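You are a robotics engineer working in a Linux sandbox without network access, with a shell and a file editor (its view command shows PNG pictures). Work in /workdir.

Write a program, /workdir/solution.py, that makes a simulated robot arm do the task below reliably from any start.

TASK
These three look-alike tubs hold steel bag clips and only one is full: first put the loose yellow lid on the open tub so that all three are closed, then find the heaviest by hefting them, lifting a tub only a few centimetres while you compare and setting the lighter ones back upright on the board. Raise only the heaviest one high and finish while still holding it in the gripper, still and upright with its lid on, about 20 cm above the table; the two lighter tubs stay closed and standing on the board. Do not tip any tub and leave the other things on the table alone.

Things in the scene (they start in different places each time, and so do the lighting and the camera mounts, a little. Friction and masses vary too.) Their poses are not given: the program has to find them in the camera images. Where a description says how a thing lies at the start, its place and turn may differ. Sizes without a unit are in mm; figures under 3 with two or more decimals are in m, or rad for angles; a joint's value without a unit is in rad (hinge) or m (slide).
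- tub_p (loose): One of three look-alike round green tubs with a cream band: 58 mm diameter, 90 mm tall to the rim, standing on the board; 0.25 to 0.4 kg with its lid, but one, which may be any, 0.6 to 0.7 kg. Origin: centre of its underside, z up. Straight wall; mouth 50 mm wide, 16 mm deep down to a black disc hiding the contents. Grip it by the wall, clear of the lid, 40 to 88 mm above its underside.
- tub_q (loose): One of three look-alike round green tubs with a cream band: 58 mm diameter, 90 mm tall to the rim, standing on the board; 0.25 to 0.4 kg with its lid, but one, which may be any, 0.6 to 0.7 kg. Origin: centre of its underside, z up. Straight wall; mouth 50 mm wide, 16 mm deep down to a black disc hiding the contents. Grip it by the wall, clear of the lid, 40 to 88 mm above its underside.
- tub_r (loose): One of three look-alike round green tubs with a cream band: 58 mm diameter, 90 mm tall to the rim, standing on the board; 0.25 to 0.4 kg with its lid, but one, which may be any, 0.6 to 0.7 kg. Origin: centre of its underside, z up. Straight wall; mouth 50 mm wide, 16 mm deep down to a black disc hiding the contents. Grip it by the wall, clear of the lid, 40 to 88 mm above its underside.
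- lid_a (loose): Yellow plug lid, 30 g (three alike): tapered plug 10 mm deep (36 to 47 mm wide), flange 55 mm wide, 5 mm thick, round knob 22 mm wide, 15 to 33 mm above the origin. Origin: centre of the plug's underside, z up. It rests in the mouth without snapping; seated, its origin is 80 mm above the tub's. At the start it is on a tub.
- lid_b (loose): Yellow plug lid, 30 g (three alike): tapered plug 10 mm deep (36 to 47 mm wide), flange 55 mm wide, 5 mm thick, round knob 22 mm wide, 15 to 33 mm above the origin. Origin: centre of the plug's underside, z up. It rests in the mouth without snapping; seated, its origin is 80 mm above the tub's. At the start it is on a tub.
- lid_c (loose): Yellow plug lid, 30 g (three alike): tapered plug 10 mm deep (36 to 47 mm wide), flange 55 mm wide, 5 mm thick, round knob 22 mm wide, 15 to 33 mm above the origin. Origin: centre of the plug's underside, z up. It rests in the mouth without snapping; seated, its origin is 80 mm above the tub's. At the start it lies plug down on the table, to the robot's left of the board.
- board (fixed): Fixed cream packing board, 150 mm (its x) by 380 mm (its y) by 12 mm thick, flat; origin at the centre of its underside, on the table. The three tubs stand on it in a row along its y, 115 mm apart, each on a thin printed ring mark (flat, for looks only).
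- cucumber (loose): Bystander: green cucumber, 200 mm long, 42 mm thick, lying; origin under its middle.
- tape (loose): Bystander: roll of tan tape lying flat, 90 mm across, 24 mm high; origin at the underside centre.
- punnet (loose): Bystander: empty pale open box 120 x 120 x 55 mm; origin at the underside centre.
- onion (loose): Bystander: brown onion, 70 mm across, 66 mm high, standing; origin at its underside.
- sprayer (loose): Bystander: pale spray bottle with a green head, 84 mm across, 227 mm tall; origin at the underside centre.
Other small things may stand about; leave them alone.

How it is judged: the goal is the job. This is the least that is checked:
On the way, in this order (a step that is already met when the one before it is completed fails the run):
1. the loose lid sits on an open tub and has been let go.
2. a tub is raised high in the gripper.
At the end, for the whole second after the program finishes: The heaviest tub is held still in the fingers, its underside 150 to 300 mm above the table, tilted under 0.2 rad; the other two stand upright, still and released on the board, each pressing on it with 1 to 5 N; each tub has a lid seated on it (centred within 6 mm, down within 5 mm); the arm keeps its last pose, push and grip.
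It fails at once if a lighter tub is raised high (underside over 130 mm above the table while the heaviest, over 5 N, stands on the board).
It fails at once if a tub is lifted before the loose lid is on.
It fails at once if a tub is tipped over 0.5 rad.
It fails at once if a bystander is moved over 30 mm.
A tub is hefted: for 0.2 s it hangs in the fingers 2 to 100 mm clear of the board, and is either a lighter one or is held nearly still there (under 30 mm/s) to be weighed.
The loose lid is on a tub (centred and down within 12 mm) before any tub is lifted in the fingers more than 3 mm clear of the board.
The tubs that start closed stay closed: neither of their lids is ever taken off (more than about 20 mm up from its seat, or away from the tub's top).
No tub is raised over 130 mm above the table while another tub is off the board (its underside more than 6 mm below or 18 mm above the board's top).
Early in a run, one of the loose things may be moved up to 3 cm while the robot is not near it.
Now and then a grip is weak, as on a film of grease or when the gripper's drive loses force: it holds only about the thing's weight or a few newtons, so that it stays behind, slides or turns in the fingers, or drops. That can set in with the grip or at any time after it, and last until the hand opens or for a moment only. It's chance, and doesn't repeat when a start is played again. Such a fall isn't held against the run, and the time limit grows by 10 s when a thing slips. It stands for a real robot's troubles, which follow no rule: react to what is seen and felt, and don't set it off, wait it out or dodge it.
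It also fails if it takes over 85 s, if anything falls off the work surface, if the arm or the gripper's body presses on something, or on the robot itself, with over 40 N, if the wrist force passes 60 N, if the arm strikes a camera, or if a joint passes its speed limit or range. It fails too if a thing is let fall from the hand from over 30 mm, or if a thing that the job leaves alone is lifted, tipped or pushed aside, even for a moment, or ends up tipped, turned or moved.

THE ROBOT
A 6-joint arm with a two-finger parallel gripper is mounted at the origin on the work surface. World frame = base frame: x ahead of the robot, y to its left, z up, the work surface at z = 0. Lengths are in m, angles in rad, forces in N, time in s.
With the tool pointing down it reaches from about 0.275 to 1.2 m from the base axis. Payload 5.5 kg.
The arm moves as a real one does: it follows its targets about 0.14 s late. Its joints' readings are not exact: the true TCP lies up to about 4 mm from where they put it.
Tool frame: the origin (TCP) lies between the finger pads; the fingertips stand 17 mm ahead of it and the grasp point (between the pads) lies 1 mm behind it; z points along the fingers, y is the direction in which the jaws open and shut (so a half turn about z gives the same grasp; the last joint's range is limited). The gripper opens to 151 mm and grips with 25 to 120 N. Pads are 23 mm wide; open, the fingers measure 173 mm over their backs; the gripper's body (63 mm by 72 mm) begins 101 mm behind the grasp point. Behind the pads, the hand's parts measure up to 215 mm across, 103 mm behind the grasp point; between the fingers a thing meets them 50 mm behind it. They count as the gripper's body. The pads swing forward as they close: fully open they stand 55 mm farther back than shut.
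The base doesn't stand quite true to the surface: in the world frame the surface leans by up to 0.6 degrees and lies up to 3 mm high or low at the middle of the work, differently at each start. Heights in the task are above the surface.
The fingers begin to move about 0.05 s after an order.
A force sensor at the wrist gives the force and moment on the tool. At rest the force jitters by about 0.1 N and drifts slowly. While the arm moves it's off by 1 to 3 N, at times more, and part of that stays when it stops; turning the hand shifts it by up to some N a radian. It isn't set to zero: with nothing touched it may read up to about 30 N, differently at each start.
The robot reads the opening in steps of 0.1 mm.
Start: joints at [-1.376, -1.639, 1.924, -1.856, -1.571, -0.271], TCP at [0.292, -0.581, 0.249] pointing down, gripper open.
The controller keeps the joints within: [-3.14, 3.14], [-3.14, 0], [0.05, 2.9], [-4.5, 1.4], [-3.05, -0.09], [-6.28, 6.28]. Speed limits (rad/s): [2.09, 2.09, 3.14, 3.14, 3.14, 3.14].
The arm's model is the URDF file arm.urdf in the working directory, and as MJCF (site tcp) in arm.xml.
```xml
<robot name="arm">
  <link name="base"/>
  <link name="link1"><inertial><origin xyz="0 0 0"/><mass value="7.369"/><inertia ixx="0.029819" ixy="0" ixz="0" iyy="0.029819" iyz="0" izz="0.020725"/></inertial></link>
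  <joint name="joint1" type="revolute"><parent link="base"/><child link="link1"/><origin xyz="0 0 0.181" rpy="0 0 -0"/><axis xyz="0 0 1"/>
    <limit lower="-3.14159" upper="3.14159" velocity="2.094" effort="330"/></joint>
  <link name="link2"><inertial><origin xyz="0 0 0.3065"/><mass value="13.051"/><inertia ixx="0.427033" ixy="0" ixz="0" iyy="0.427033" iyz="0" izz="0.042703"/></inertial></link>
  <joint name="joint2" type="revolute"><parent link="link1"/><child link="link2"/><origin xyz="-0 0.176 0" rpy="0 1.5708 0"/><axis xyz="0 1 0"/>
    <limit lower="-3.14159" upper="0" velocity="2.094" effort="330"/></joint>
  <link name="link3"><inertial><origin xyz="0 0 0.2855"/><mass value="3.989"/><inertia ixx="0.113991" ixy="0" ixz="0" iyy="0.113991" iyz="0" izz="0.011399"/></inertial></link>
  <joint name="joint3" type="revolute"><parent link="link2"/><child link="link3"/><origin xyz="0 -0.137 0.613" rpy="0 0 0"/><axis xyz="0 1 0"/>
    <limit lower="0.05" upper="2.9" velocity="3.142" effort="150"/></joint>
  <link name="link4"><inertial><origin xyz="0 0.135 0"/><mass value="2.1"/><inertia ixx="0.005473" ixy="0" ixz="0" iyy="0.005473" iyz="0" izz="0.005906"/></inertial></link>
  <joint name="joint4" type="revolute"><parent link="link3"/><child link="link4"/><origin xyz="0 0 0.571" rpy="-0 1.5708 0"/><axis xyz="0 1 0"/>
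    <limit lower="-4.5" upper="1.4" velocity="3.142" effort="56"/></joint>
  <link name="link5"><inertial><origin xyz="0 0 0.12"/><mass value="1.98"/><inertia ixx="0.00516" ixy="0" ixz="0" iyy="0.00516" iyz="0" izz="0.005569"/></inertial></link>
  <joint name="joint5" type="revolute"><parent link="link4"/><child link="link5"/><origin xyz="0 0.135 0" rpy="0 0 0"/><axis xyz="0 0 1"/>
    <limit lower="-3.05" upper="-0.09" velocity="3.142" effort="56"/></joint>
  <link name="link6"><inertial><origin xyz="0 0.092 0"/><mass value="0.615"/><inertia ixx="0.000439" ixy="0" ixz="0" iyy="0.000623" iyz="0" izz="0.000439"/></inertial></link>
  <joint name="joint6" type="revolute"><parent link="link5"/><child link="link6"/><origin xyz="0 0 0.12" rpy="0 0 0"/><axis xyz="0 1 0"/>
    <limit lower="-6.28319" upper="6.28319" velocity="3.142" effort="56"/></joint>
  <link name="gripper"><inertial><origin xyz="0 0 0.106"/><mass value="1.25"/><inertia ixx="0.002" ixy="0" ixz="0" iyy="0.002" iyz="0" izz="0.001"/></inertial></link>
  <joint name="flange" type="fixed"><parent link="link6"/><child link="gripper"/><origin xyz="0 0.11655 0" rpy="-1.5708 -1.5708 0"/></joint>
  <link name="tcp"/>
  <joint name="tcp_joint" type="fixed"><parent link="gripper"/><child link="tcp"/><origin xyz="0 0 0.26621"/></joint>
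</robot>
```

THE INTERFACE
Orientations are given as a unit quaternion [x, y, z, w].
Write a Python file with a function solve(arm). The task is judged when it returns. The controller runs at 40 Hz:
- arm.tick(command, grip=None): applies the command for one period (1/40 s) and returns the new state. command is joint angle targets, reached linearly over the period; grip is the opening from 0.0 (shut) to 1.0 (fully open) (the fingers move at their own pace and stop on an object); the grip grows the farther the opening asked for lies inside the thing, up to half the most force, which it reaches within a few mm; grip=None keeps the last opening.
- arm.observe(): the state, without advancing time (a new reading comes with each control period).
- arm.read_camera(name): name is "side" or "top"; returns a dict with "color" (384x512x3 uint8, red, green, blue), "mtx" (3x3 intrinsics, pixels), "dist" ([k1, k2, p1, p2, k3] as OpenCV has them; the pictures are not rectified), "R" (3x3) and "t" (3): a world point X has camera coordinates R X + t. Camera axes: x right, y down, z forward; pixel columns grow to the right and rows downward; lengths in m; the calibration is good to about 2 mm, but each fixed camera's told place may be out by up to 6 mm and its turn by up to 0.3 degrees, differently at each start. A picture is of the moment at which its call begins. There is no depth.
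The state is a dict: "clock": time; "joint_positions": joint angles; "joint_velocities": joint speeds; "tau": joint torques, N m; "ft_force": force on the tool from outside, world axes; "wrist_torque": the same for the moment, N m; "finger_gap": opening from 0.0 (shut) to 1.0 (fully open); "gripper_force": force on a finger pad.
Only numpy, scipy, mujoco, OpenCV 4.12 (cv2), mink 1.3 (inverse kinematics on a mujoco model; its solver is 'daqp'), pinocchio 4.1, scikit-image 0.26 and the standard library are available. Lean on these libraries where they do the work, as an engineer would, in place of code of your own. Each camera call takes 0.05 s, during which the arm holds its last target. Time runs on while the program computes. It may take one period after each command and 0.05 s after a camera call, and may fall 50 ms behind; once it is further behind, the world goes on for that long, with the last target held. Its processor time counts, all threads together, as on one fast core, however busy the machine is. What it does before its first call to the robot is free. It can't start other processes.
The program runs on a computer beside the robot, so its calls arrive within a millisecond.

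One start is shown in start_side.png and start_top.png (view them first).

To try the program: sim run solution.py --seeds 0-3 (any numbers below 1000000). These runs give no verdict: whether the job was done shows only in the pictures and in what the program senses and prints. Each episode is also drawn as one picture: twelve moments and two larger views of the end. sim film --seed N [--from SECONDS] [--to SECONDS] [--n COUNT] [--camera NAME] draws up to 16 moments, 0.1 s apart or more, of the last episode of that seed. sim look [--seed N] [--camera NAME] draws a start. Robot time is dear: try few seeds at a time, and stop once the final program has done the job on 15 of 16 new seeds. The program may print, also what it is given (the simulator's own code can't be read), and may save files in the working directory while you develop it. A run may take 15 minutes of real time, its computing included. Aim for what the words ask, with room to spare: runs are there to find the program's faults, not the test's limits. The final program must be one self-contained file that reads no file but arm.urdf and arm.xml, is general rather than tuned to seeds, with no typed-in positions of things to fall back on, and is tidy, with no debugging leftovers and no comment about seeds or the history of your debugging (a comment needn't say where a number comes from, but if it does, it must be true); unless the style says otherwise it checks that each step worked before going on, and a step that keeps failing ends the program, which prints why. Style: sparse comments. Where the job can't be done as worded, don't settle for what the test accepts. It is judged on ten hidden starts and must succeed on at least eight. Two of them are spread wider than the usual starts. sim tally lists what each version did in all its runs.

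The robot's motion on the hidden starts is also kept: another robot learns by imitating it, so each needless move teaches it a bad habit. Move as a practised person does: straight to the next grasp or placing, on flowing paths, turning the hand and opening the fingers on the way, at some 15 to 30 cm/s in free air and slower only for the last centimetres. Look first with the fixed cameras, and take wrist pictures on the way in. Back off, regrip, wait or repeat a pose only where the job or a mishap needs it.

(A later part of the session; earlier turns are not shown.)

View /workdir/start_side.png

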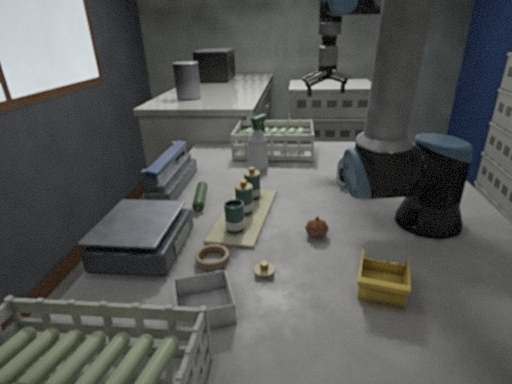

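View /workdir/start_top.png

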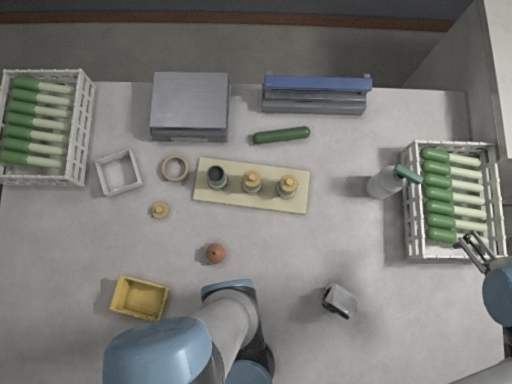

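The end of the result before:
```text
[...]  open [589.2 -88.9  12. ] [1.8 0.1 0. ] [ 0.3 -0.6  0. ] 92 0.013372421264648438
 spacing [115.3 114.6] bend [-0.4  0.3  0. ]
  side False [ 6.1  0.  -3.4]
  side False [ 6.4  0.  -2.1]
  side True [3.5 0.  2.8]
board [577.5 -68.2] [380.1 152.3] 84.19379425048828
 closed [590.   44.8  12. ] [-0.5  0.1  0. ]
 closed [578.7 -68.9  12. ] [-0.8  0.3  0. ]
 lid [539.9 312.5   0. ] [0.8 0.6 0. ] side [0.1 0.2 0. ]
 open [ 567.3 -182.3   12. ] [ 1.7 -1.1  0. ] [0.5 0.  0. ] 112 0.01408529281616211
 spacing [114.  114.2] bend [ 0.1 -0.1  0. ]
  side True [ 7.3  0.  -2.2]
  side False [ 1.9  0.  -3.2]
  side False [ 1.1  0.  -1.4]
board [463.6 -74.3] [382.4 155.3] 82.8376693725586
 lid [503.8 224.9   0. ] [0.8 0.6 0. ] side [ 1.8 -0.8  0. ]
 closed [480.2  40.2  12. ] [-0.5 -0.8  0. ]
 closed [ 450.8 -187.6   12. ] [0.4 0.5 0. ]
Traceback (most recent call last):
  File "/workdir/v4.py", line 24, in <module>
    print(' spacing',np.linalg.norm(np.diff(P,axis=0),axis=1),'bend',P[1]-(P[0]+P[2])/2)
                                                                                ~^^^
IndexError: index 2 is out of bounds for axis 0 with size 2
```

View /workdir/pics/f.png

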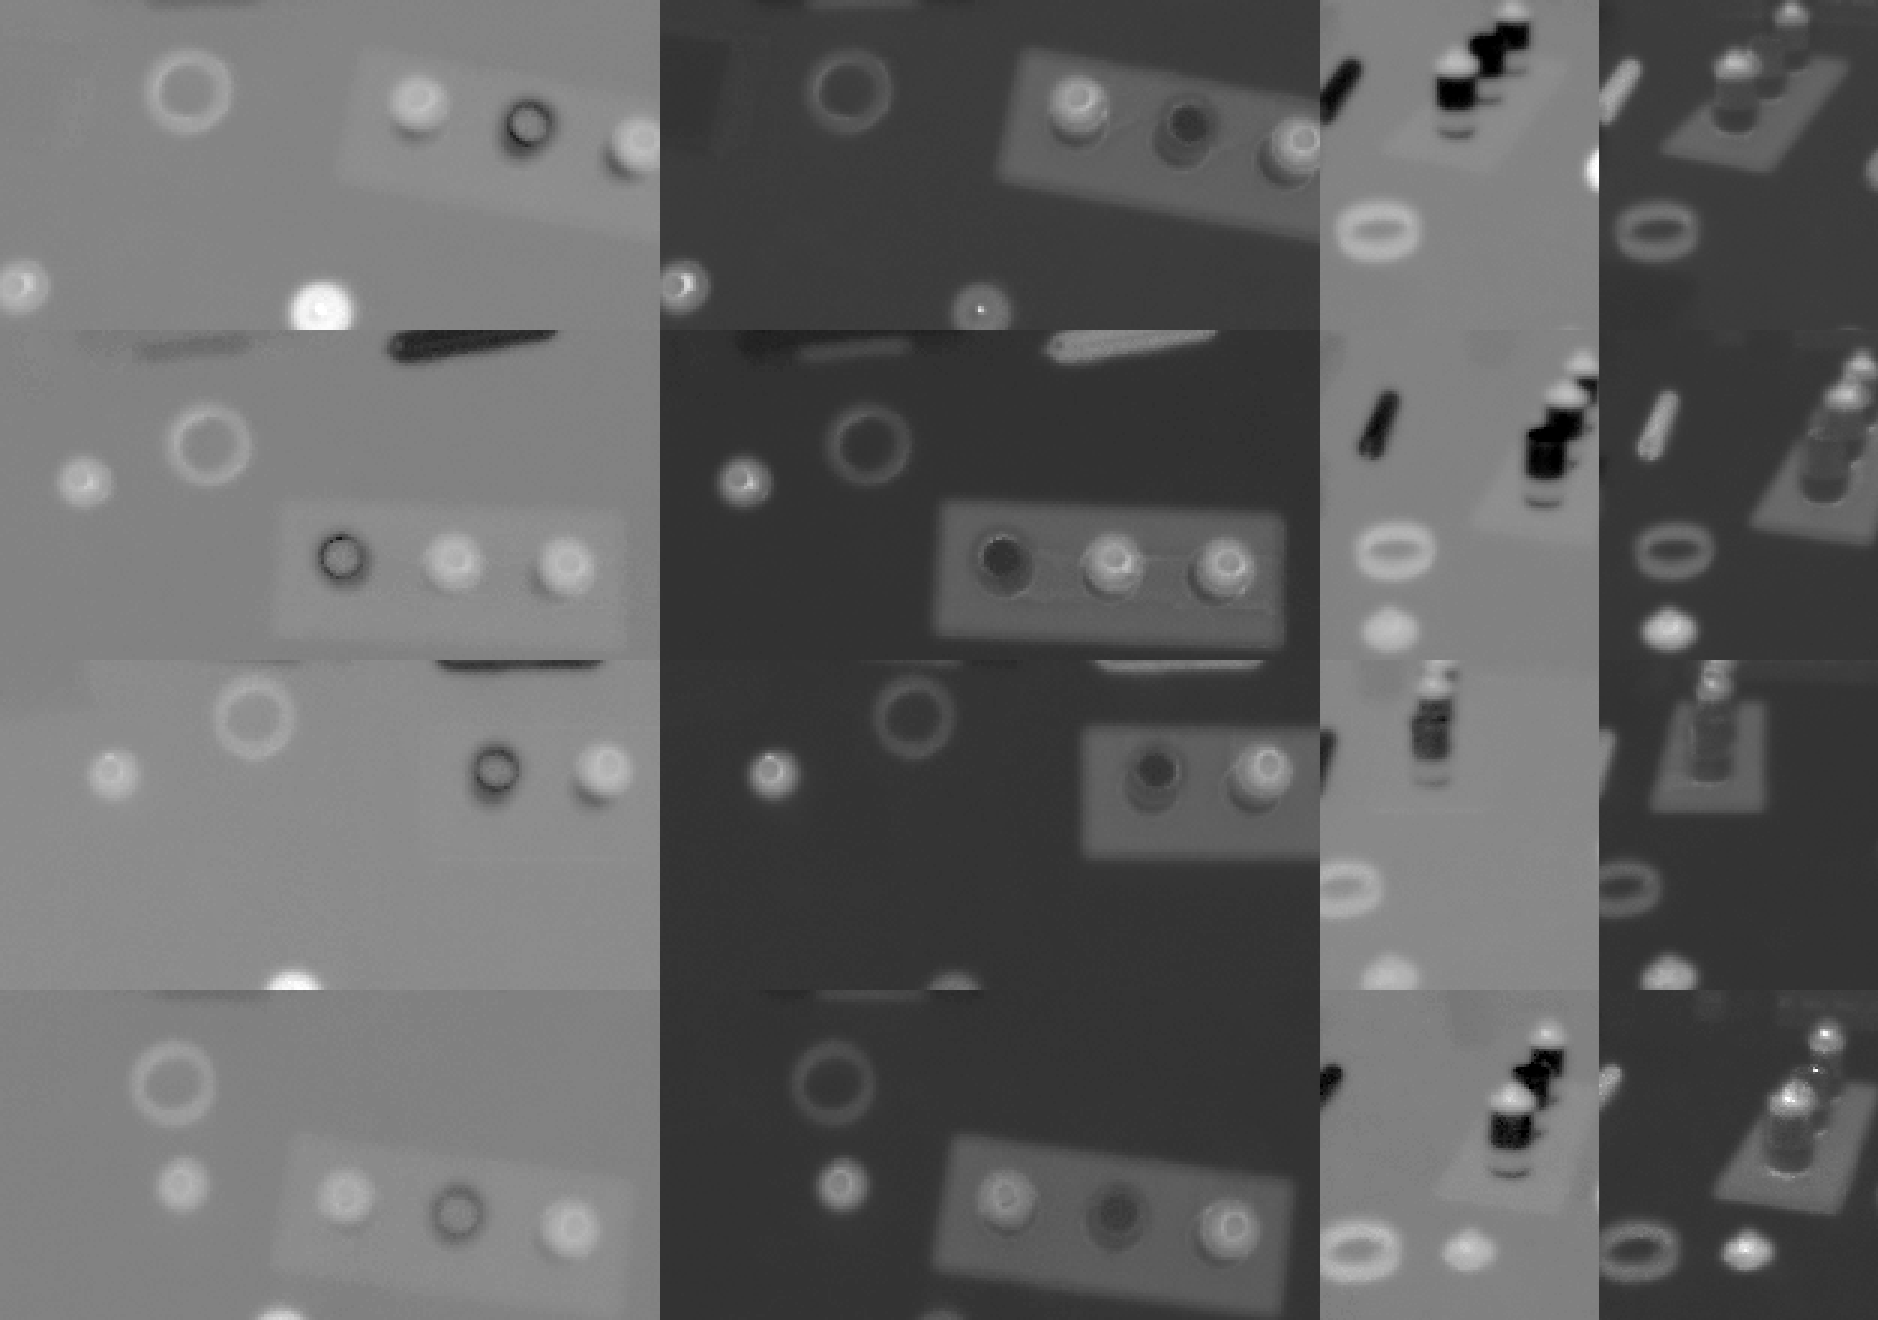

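```bash
cd /workdir; cat > probe.py <<'E'
import numpy as np, mujoco, mink, pickle, time
M=mujoco.MjModel.from_xml_path('arm.xml'); C=mink.Configuration(M); D=mujoco.MjData(M)
T=mink.FrameTask('tcp','site',1,1)
def fk(q):
    D.qpos[:]=q; mujoco.mj_kinematics(M,D); return D.site_xpos[0].copy(),D.site_xmat[0].reshape(3,3).copy()
def solve(arm):
    s=arm.observe(); C.update(s['joint_positions']); p,R=fk(s['joint_positions']); print(p,R)
    R=np.array([[0,1,0],[1,0,0],[0,0,-1.]])*np.sign(R[0,1])*[1,1,np.sign(R[0,1])]
    log=[];pics=[]; st={'p':p,'s':s}
    def tick(p,g=None,tag=''):
        T.set_target(mink.SE3.from_rotation_and_translation(mink.SO3.from_matrix(R),p))
        for _ in range(2): C.integrate_inplace(mink.solve_ik(C,[T],1,'daqp',1e-9),1)
        s=arm.tick(C.q,None if g is None else g/151); st['p']=p; st['s']=s
        log.append((tag,s['clock'],*p,*fk(s['joint_positions'])[0],*s['ft_force'],s['finger_gap']*151,s['gripper_force'],*s['wrist_torque'])); return s
    def go(q,t,g=None,tag='go'):
        a=st['p']; n=int(t*40)
        for i in range(1,n+1):
            u=i/n; tick(a+(np.array(q)-a)*u**3*(10-15*u+6*u*u),g,tag)
    def wait(t,g=None,tag='wait'): go(st['p'],t,g,tag)
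    def snap(): pics.append((st['s']['clock'],fk(arm.observe()['joint_positions'])[0],arm.read_camera('top'),arm.read_camera('side')))
    def touch(tag,v=0.015):
        wait(.4); f=st['s']['ft_force'][2]
        for i in range(200):
            s=tick(st['p']-[0,0,v/40],None,tag)
            if s['ft_force'][2]-f>3: break
        print(tag,log[-1][4],log[-1][7]); wait(.3,None,tag); print('  f',st['s']['ft_force'][2]-f)
    go([.42,.26,.25],3.5,44); snap(); go([.42,.26,.03],1.5)
    for g in (44,22,80):
        wait(.8,g,'grip'); touch(f'table{g}'); go([.42,.26,.03],.4)
    go([.42,.26,.1],.6,44); go([.4147,.4019,.1],1); snap(); go([.4147,.4019,.045],.8); snap(); touch('flange'); snap()
    go(st['p']+[0,0,.006],.3); wait(1,10,'close'); snap(); go([.4147,.4019,.17],1); snap(); go([.48,.12,.17],1.5); snap(); go([.5598,-.1464,.17],1.5);snap()
    go([.5598,-.1464,.15],.5); snap(); touch('seat'); snap(); wait(1.2,85,'open'); snap(); go([.5598,-.1464,.09],.8); touch('palm'); snap()
    go(st['p']+[0,0,.008],.3); wait(1.2,45,'close'); snap(); z=st['p']; go(z+[0,0,.025],.5,None,'lift'); wait(1,None,'lift'); snap(); go(z,.6,None,'lift'); wait(.5,None,'lift');wait(.8,85,'open')
    pickle.dump((log,pics),open('/workdir/data/probe.pkl','wb'))
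E
sim run probe.py --seeds 0; cat > v5.py <<'E'
import pickle,numpy as np,cv2
log,pics=pickle.load(open('data/probe.pkl','rb'))
for i,l in enumerate(log):
    near=any(log[j][0]!=l[0] for j in range(i,min(i+18,len(log))))
    if (l[0] in('table44','flange','seat','palm') and near) or (l[0] in('close','lift','open') and i%2==0) or (l[0]=='go' and i%12==0 and l[1]<6): print(l[0],'%.3f'%l[1],np.round(np.array(l[2:8])*1e3,1),np.round(l[8:13],2),np.round(l[13:],3))
a=[cv2.resize(p[3]['color'][130:330,180:340,::-1],None,fx=2,fy=2,interpolation=cv2.INTER_CUBIC) for p in pics]+[np.zeros((400,320,3),np.uint8)]*2
cv2.imwrite('pics/f.png',np.vstack([np.hstack(a[i:i+5]) for i in (0,5,10)]))
a=[p[2]['color'][60:340,60:400,::-1] for p in pics]+[np.zeros((280,340,3),np.uint8)]*2
cv2.imwrite('pics/g.png',np.vstack([np.hstack(a[i:i+5]) for i in (0,5,10)]))
E
python v5.py
```

View /workdir/pics/f.png

View /workdir/pics/g.png

```text
seed 0: stopped at 7.34 s: the force at the wrist passed 60 N (7.34 s)
  peaks (forces smoothed over 0.04 s; joint_speed as a share of its limit): {'wrist_N': 60.58, 'joint_speed': 1.0}
  printed:
    [ 0.291933   -0.5807646   0.24900548] [[ 4.49144563e-01 -8.93459099e-01 -8.63559243e-06]
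     [-8.93459099e-01 -4.49144563e-01  9.30442592e-06]
     [-1.21917534e-05  3.53651632e-06 -1.00000000e+00]]
    table44 0.015749999999999986 0.017701427458965635
seed 0 drawn, picture: /workdir/pics/film_9_0.png
1 run
Traceback (most recent call last):
  File "/workdir/v5.py", line 2, in <module>
    log,pics=pickle.load(open('data/probe.pkl','rb'))
                         ~~~~^^^^^^^^^^^^^^^^^^^^^^^
FileNotFoundError: [Errno 2] No such file or directory: 'data/probe.pkl'
```

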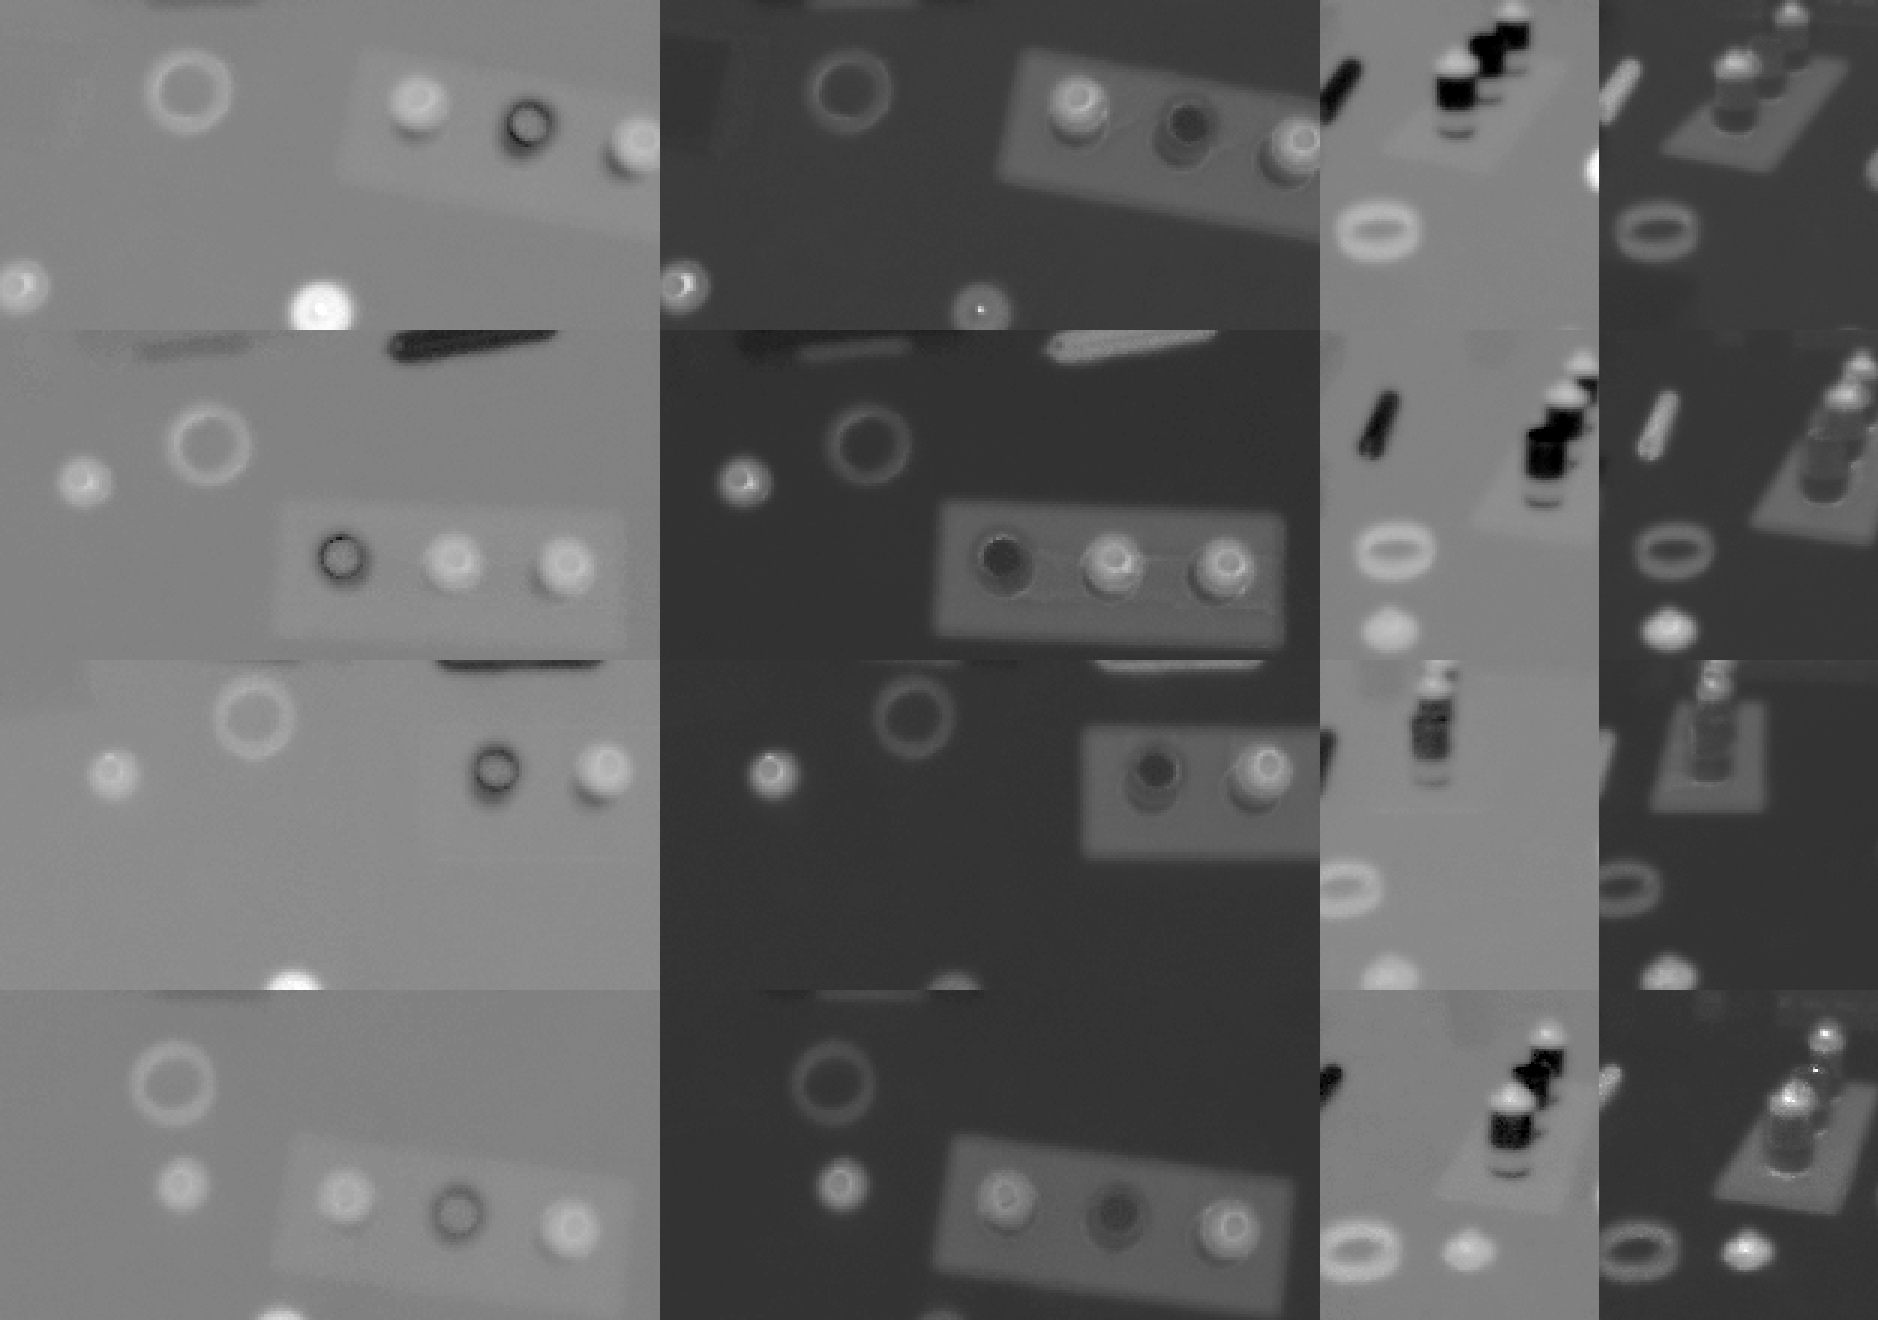

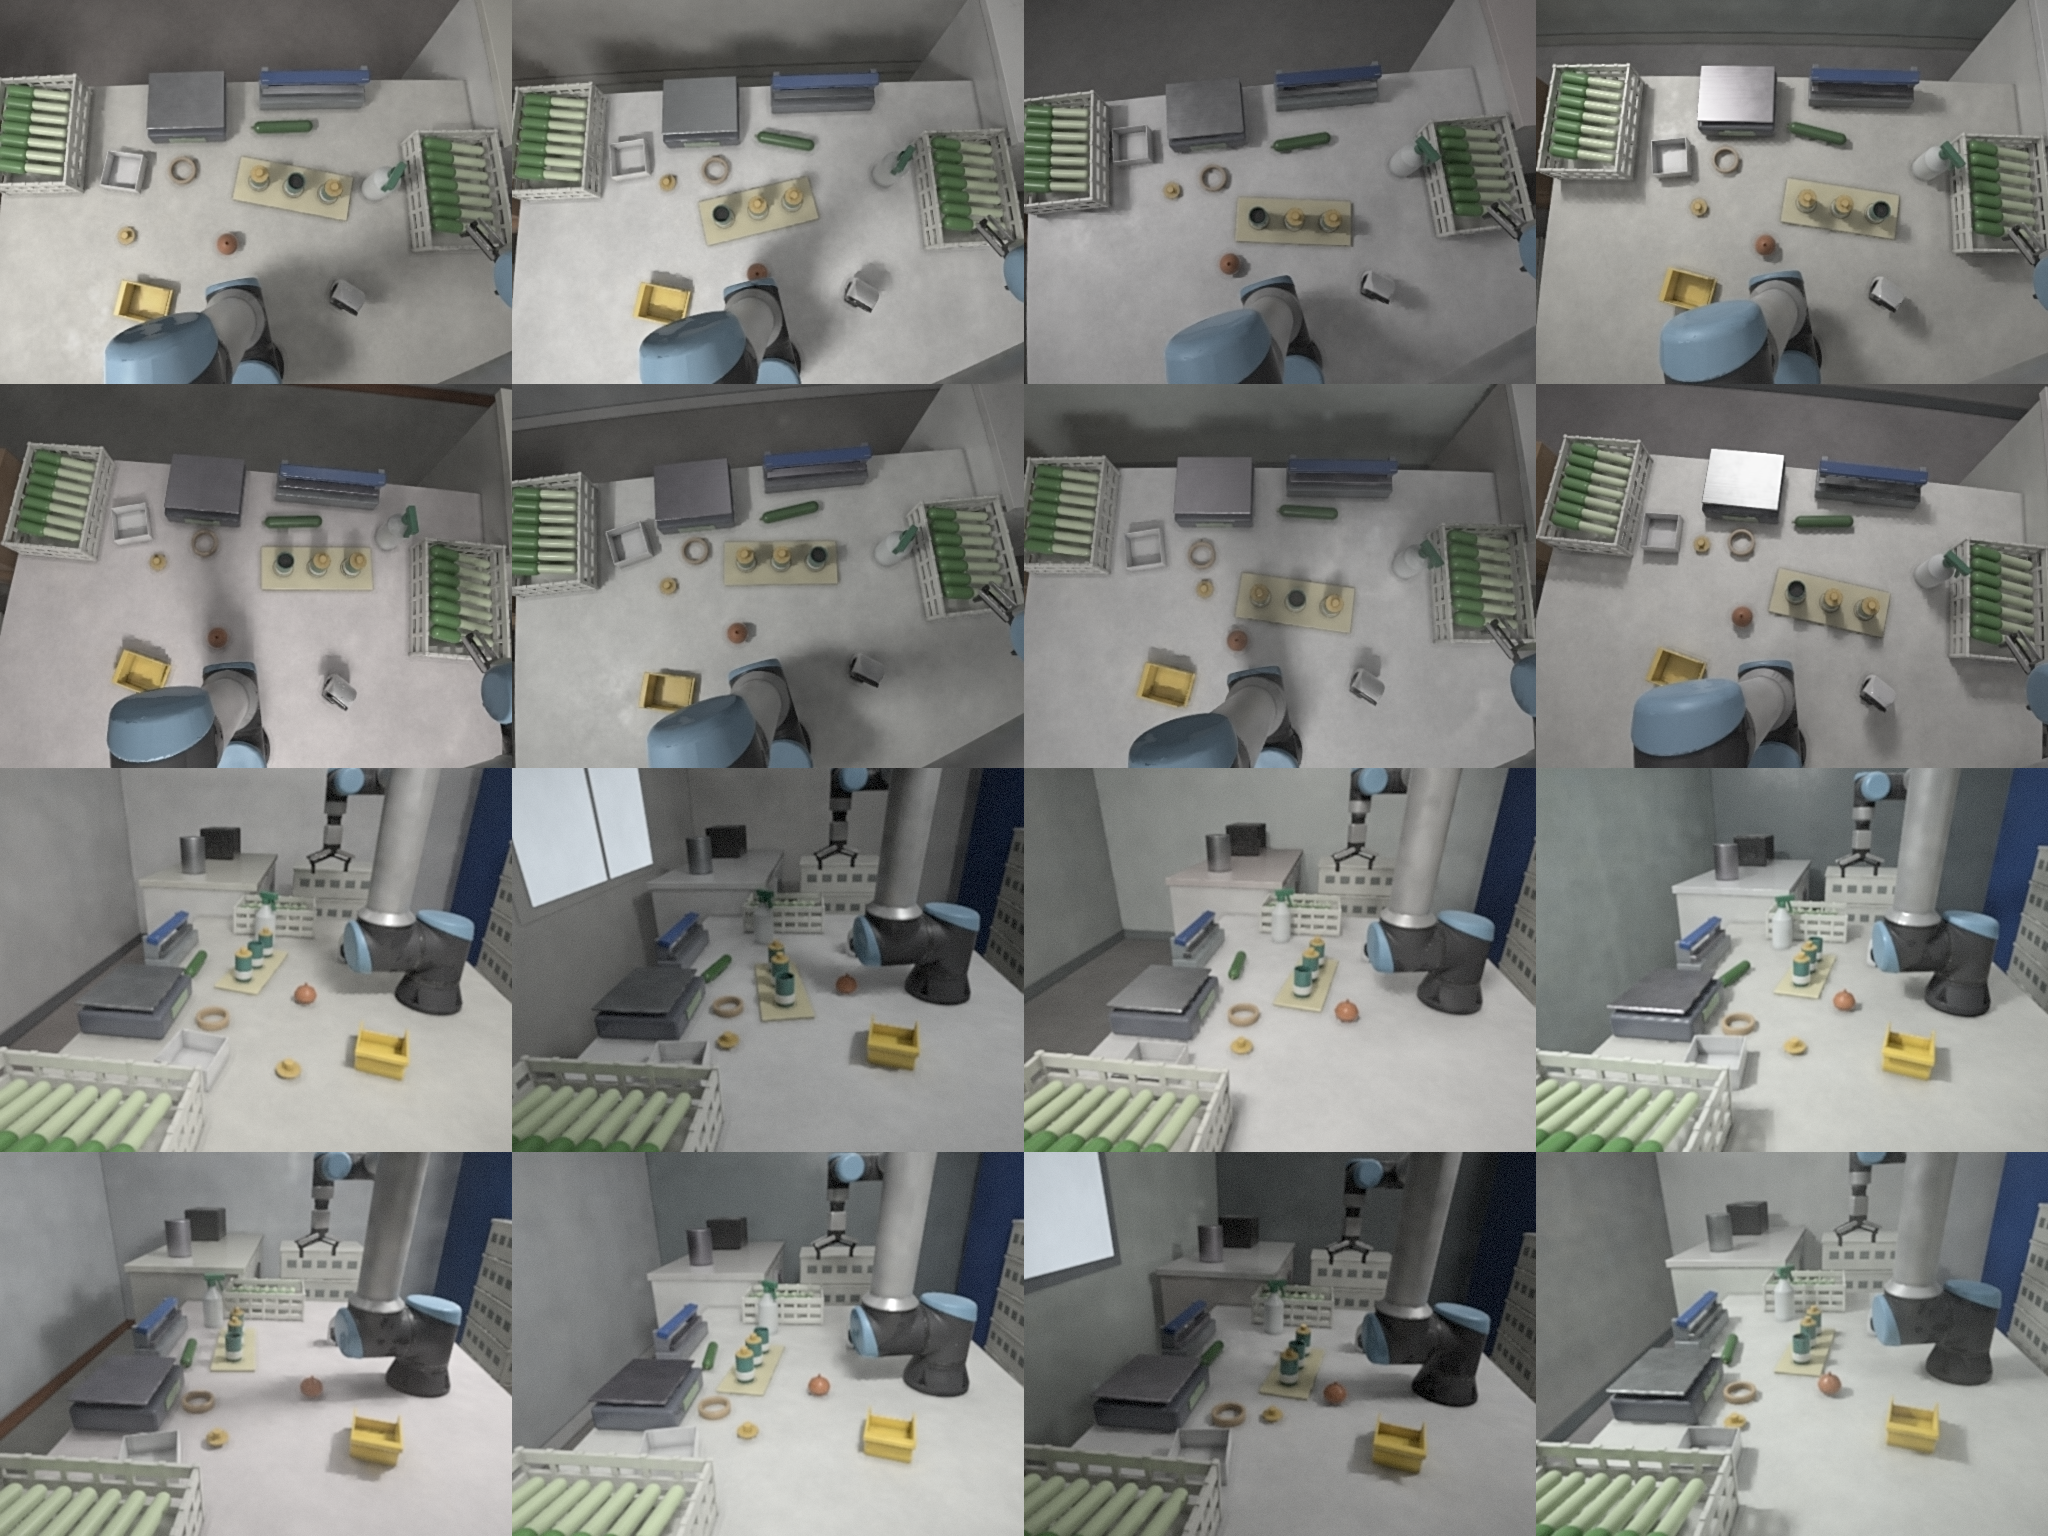

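```bash
cd /workdir; python - <<'E'
s=open('probe.py').read()
s=s.replace("T.set_target(mink.SE3.from_rotation_and_translation(mink.SO3.from_matrix(R),p))",
"u=min(len(log)/100,1); a=0.4658*(1-u*u*(3-2*u)); Rz=np.array([[np.cos(a),-np.sin(a),0],[np.sin(a),np.cos(a),0],[0,0,1]])\n        T.set_target(mink.SE3.from_rotation_and_translation(mink.SO3.from_matrix(Rz@R),p))")
s=s.replace("v=0.015","v=0.008").replace("range(200)","range(300)").replace("-f>3","-f>2")
s=s.replace("wait(.3,None,tag); print('  f',st['s']['ft_force'][2]-f)","st['p']=np.array([*st['p'][:2],log[-1][7]+.001]); wait(.3,None,tag); print('  f',max(l[10] for l in log[-12:])-f); pickle.dump((log,pics),open('/workdir/data/probe.pkl','wb'))")
s=s.replace("for g in (44,22,80)","for g in (44,10,80)").replace("go([.42,.26,.03]","go([.42,.26,.026]")
s=s.replace("go(st['p']+[0,0,.006],.3)","go(st['p']+[0,0,.004],.3)").replace("go([.5598,-.1464,.15],.5)","go([.5598,-.1464,.145],.5)").replace("go(z,.6,None,'lift')","go(z+[0,0,.0005],.6,None,'lift')")
open('probe.py','w').write(s)
E
rm pics/f.png pics/g.png; sim run probe.py --seeds 0; python v5.py
```

```text
seed 0: stopped at 34.02 s: the force at the wrist passed 60 N (34.02 s)
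  peaks (forces smoothed over 0.04 s; joint_speed as a share of its limit): {'wrist_N': 63.57, 'joint_speed': 0.56}
  printed:
    [ 0.291933   -0.5807646   0.24900548] [[ 4.49144563e-01 -8.93459099e-01 -8.63559243e-06]
     [-8.93459099e-01 -4.49144563e-01  9.30442592e-06]
     [-1.21917534e-05  3.53651632e-06 -1.00000000e+00]]
    table44 0.016600000000000052 0.017678909418591404
      f 23.179136936252682
    table10 0.019600000000000038 0.020697657480911458
      f 23.47966161172857
    table80 0.008800000000000042 0.009892904694422722
      f 23.990423484676676
    flange 0.03200000000000008 0.033044246508461494
      f 8.231110499852148
    seat 0.10319999999999879 0.10426215247180104
      f 13.982470737400304
seed 0 drawn, picture: /workdir/pics/film_10_0.png
1 run
go 0.025 [ 291.9 -580.8  249.   291.9 -580.8  249. ] [  3.12   6.01 -10.02 150.98   0.  ] [ 0.188 -0.007  0.047]
go 0.325 [ 292.8 -574.9  249.   292.2 -579.   249. ] [  2.98   5.62  -9.85 114.48   0.  ] [0.129 0.01  0.045]
go 0.625 [ 297.4 -544.8  249.   295.  -560.7  249. ] [  2.58   5.53 -10.55  60.59   0.  ] [0.073 0.014 0.06 ]
go 0.925 [ 307.2 -480.6  249.1  302.6 -511.6  249.2] [  2.94   4.96 -10.72  43.95   0.  ] [0.083 0.001 0.051]
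go 1.225 [ 322.1 -383.   249.2  315.6 -428.   249.5] [  3.46   5.49 -10.13  43.95   0.  ] [ 0.09  -0.     0.056]
go 1.525 [ 340.7 -260.6  249.4  333.3 -315.2  249.8] [ 2.8   6.16 -9.82 43.95  0.  ] [ 0.145 -0.004  0.057]
go 1.825 [ 361.1 -126.6  249.5  353.7 -184.9  249.8] [ 3.45  6.05 -9.96 43.95  0.  ] [ 0.213 -0.027  0.049]
go 2.125 [380.9   3.4 249.7 374.2 -52.1 249.7] [ 2.92  6.28 -9.82 43.95  0.  ] [ 0.256 -0.044  0.051]
go 2.425 [397.9 114.8 249.8 392.1  68.2 250. ] [  3.68   6.46 -10.73  43.95   0.  ] [ 0.322 -0.033  0.057]
go 2.725 [410.3 196.4 249.9 406.  163.5 250.1] [  4.16   7.03 -11.09  43.95   0.  ] [ 0.34  -0.054  0.058]
go 3.025 [417.4 243.  250.  415.  225.6 250. ] [ 3.59  5.89 -9.26 43.95  0.  ] [ 0.338 -0.046  0.055]
go 3.325 [419.9 259.  250.  419.1 254.2 250. ] [  3.93   5.94 -10.21  43.95   0.  ] [ 0.305 -0.05   0.069]
go 3.725 [420.  260.  248.9 420.  260.  249.9] [ 3.29  5.84 -9.99 43.95  0.  ] [ 0.232 -0.043  0.064]
go 4.025 [420.  260.  218.2 420.2 260.1 236.1] [ 3.25  6.33 -9.03 43.95  0.  ] [ 0.228 -0.015  0.071]
go 4.325 [420.  260.  145.  420.6 260.1 179.3] [ 3.15  5.93 -9.32 43.95  0.  ] [ 0.228 -0.025  0.061]
go 4.625 [420.  260.   67.6 420.5 260.1  98.9] [  4.22   5.42 -10.56  43.95   0.  ] [ 0.229 -0.038  0.062]
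go 4.925 [420.  260.   29.  419.9 260.   41. ] [  3.77   5.95 -10.75  43.95   0.  ] [ 0.239 -0.058  0.06 ]
table44 7.375 [420.  260.   17.4 420.  260.   18.4] [  3.77   5.91 -10.05  43.95   0.  ] [ 0.245 -0.033  0.067]
table44 7.400 [420.  260.   17.2 420.  260.   18.2] [ 3.56  5.91 -9.82 43.95  0.  ] [ 0.238 -0.031  0.062]
table44 7.425 [420. 260.  17. 420. 260.  18.] [  3.46   5.93 -10.04  43.95   0.  ] [ 0.225 -0.045  0.062]
table44 7.450 [420.  260.   16.8 420.  260.   17.8] [  3.61   5.96 -10.    43.95   0.  ] [ 0.233 -0.04   0.046]
table44 7.475 [420.  260.   16.6 420.  260.   17.7] [-0.14  4.41  0.66 43.95  5.31] [-0.3    1.376  0.087]
table44 7.500 [420.  260.   18.7 420.1 260.   17.6] [-6.8   2.43 13.22 44.08 11.51] [-0.998  4.144  0.068]
table44 7.525 [420.  260.   18.7 420.2 260.   17.6] [-7.37  2.76 12.24 44.08 11.16] [-0.922  4.417  0.075]
table44 7.550 [420.  260.   18.7 420.1 260.   17.7] [ 0.67  5.16 -4.59 43.95  2.68] [-0.047  1.095  0.053]
table44 7.575 [420.  260.   18.7 420.  260.   17.9] [  3.59   5.93 -10.36  43.95   0.  ] [ 0.221 -0.018  0.064]
table44 7.600 [420.  260.   18.7 420.  260.   18. ] [  3.64   5.89 -10.1   43.95   0.  ] [ 0.226 -0.036  0.072]
table44 7.625 [420.  260.   18.7 420.  260.   18.2] [  3.6    5.91 -10.17  43.95   0.  ] [ 0.234 -0.051  0.058]
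table44 7.650 [420.  260.   18.7 420.  260.   18.3] [ 3.62  5.8  -9.96 43.95  0.  ] [ 0.239 -0.049  0.073]
table44 7.675 [420.  260.   18.7 420.  260.   18.4] [ 3.62  5.92 -9.97 43.95  0.  ] [ 0.229 -0.042  0.06 ]
table44 7.700 [420.  260.   18.7 420.1 260.   18.5] [  3.69   5.92 -10.05  43.95   0.  ] [ 0.23  -0.053  0.051]
table44 7.725 [420.  260.   18.7 420.1 260.   18.6] [  3.58   5.94 -10.03  43.95   0.  ] [ 0.243 -0.028  0.071]
table44 7.750 [420.  260.   18.7 420.  260.   18.6] [  3.59   5.94 -10.07  43.95   0.  ] [ 0.233 -0.039  0.07 ]
table44 7.775 [420.  260.   18.7 420.  260.   18.6] [  3.68   5.95 -10.06  43.95   0.  ] [ 0.233 -0.032  0.069]
flange 19.450 [414.7 401.9  32.8 414.7 401.9  33.8] [ 3.42  5.97 -9.94 43.95  0.  ] [ 0.238 -0.031  0.06 ]
flange 19.475 [414.7 401.9  32.6 414.7 401.9  33.6] [  3.47   5.8  -10.11  43.95   0.  ] [ 0.237 -0.025  0.054]
flange 19.500 [414.7 401.9  32.4 414.7 401.9  33.4] [ 3.57  5.91 -9.96 43.95  0.  ] [ 0.239 -0.037  0.074]
flange 19.525 [414.7 401.9  32.2 414.7 401.9  33.2] [ 3.66  5.74 -9.99 43.95  0.  ] [ 0.235 -0.035  0.073]
flange 19.550 [414.7 401.9  32.  414.7 401.9  33. ] [ 2.88  5.59 -6.8  43.95  1.93] [0.151 0.217 0.058]
flange 19.575 [414.7 401.9  34.  414.8 401.9  32.9] [ 2.17  5.27 -1.87 43.95  4.12] [-0.079  0.634  0.041]
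flange 19.600 [414.7 401.9  34.  414.9 402.   32.9] [ 2.74  5.55 -2.63 43.95  3.93] [-0.037  0.479  0.057]
flange 19.625 [414.7 401.9  34.  414.9 402.   33.1] [ 3.73  5.87 -7.86 43.95  1.01] [ 0.119 -0.005  0.074]
flange 19.650 [414.7 401.9  34.  414.8 402.   33.2] [  3.63   6.03 -10.    43.95   0.  ] [ 0.228 -0.038  0.069]
flange 19.675 [414.7 401.9  34.  414.8 401.9  33.4] [  3.52   5.95 -10.06  43.95   0.  ] [ 0.234 -0.017  0.073]
flange 19.700 [414.7 401.9  34.  414.7 401.9  33.5] [  3.63   5.89 -10.01  43.95   0.  ] [ 0.235 -0.029  0.067]
flange 19.725 [414.7 401.9  34.  414.7 401.9  33.7] [ 3.55  5.96 -9.8  43.95  0.  ] [ 0.231 -0.042  0.075]
flange 19.750 [414.7 401.9  34.  414.8 401.9  33.8] [ 3.55  5.9  -9.82 43.95  0.  ] [ 0.229 -0.04   0.068]
flange 19.775 [414.7 401.9  34.  414.8 401.9  33.9] [ 3.6   5.96 -9.85 43.95  0.  ] [ 0.234 -0.05   0.063]
flange 19.800 [414.7 401.9  34.  414.7 401.9  33.9] [ 3.59  6.07 -9.87 43.95  0.  ] [ 0.246 -0.046  0.06 ]
flange 19.825 [414.7 401.9  34.  414.7 401.9  34. ] [ 3.56  5.92 -9.92 43.95  0.  ] [ 0.233 -0.047  0.059]
flange 19.850 [414.7 401.9  34.  414.7 401.9  34. ] [ 3.57  5.91 -9.98 43.95  0.  ] [ 0.243 -0.059  0.069]
close 20.275 [414.7 401.9  38.  414.7 401.9  36.9] [ 3.69  5.67 -9.88 43.95  0.  ] [ 0.239 -0.041  0.055]
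close 20.325 [414.7 401.9  38.  414.8 401.9  37.5] [ 3.74  5.93 -9.96 41.35  0.  ] [ 0.241 -0.042  0.071]
close 20.375 [414.7 401.9  38.  414.8 401.9  37.8] [ 3.68  5.8  -9.98 33.65  0.  ] [ 0.231 -0.036  0.052]
close 20.425 [414.7 401.9  38.  414.7 401.9  37.9] [  3.6    5.78 -10.12  25.7    0.  ] [ 0.214 -0.056  0.063]
close 20.475 [414.7 401.9  38.  414.7 401.9  38. ] [  3.61   5.81 -10.06  17.63   0.  ] [ 0.222 -0.035  0.068]
close 20.525 [414.7 401.9  38.  414.9 402.   38.2] [ 4.23  6.63 -7.18 11.55 23.14] [ 0.441 -0.173  0.059]
close 20.575 [414.7 401.9  38.  415.  402.1  38.3] [ 3.95  6.48 -7.15 11.05 22.94] [ 0.446 -0.128  0.061]
close 20.625 [414.7 401.9  38.  415.  402.1  38.3] [ 3.88  6.55 -7.2  11.05 22.95] [ 0.447 -0.143  0.067]
close 20.675 [414.7 401.9  38.  415.  402.1  38.3] [ 3.94  6.49 -7.2  11.05 22.95] [ 0.45  -0.151  0.073]
close 20.725 [414.7 401.9  38.  415.  402.1  38.3] [ 3.84  6.57 -7.16 11.05 22.95] [ 0.461 -0.151  0.068]
close 20.775 [414.7 401.9  38.  415.  402.1  38.3] [ 3.91  6.48 -7.23 11.05 22.95] [ 0.456 -0.157  0.072]
close 20.825 [414.7 401.9  38.  415.  402.1  38.3] [ 3.92  6.41 -7.18 11.05 22.95] [ 0.456 -0.148  0.062]
close 20.875 [414.7 401.9  38.  415.  402.1  38.3] [ 3.97  6.44 -7.16 11.05 22.96] [ 0.468 -0.151  0.069]
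close 20.925 [414.7 401.9  38.  415.  402.1  38.3] [ 3.93  6.56 -7.21 11.05 22.95] [ 0.46  -0.154  0.072]
close 20.975 [414.7 401.9  38.  415.  402.1  38.3] [ 3.94  6.52 -7.23 11.05 22.96] [ 0.458 -0.147  0.059]
close 21.025 [414.7 401.9  38.  415.  402.1  38.3] [ 3.92  6.57 -7.2  11.05 22.96] [ 0.453 -0.157  0.063]
close 21.075 [414.7 401.9  38.  415.  402.1  38.3] [ 4.    6.54 -7.28 11.05 22.96] [ 0.453 -0.154  0.071]
close 21.125 [414.7 401.9  38.  415.  402.1  38.3] [ 3.89  6.49 -7.21 11.05 22.96] [ 0.451 -0.153  0.072]
close 21.175 [414.7 401.9  38.  415.  402.1  38.3] [ 3.87  6.51 -7.17 11.05 22.96] [ 0.434 -0.155  0.071]
close 21.225 [414.7 401.9  38.  415.  402.1  38.3] [ 4.04  6.44 -7.25 11.05 22.96] [ 0.456 -0.147  0.06 ]
Traceback (most recent call last):
  File "/workdir/v5.py", line 7, in <module>
    cv2.imwrite('pics/f.png',np.vstack([np.hstack(a[i:i+5]) for i in (0,5,10)]))
                             ~~~~~~~~~^^^^^^^^^^^^^^^^^^^^^^^^^^^^^^^^^^^^^^^^^
ValueError: all the input array dimensions except for the concatenation axis must match exactly, but along dimension 1, the array at index 0 has size 1600 and the array at index 2 has size 320
```

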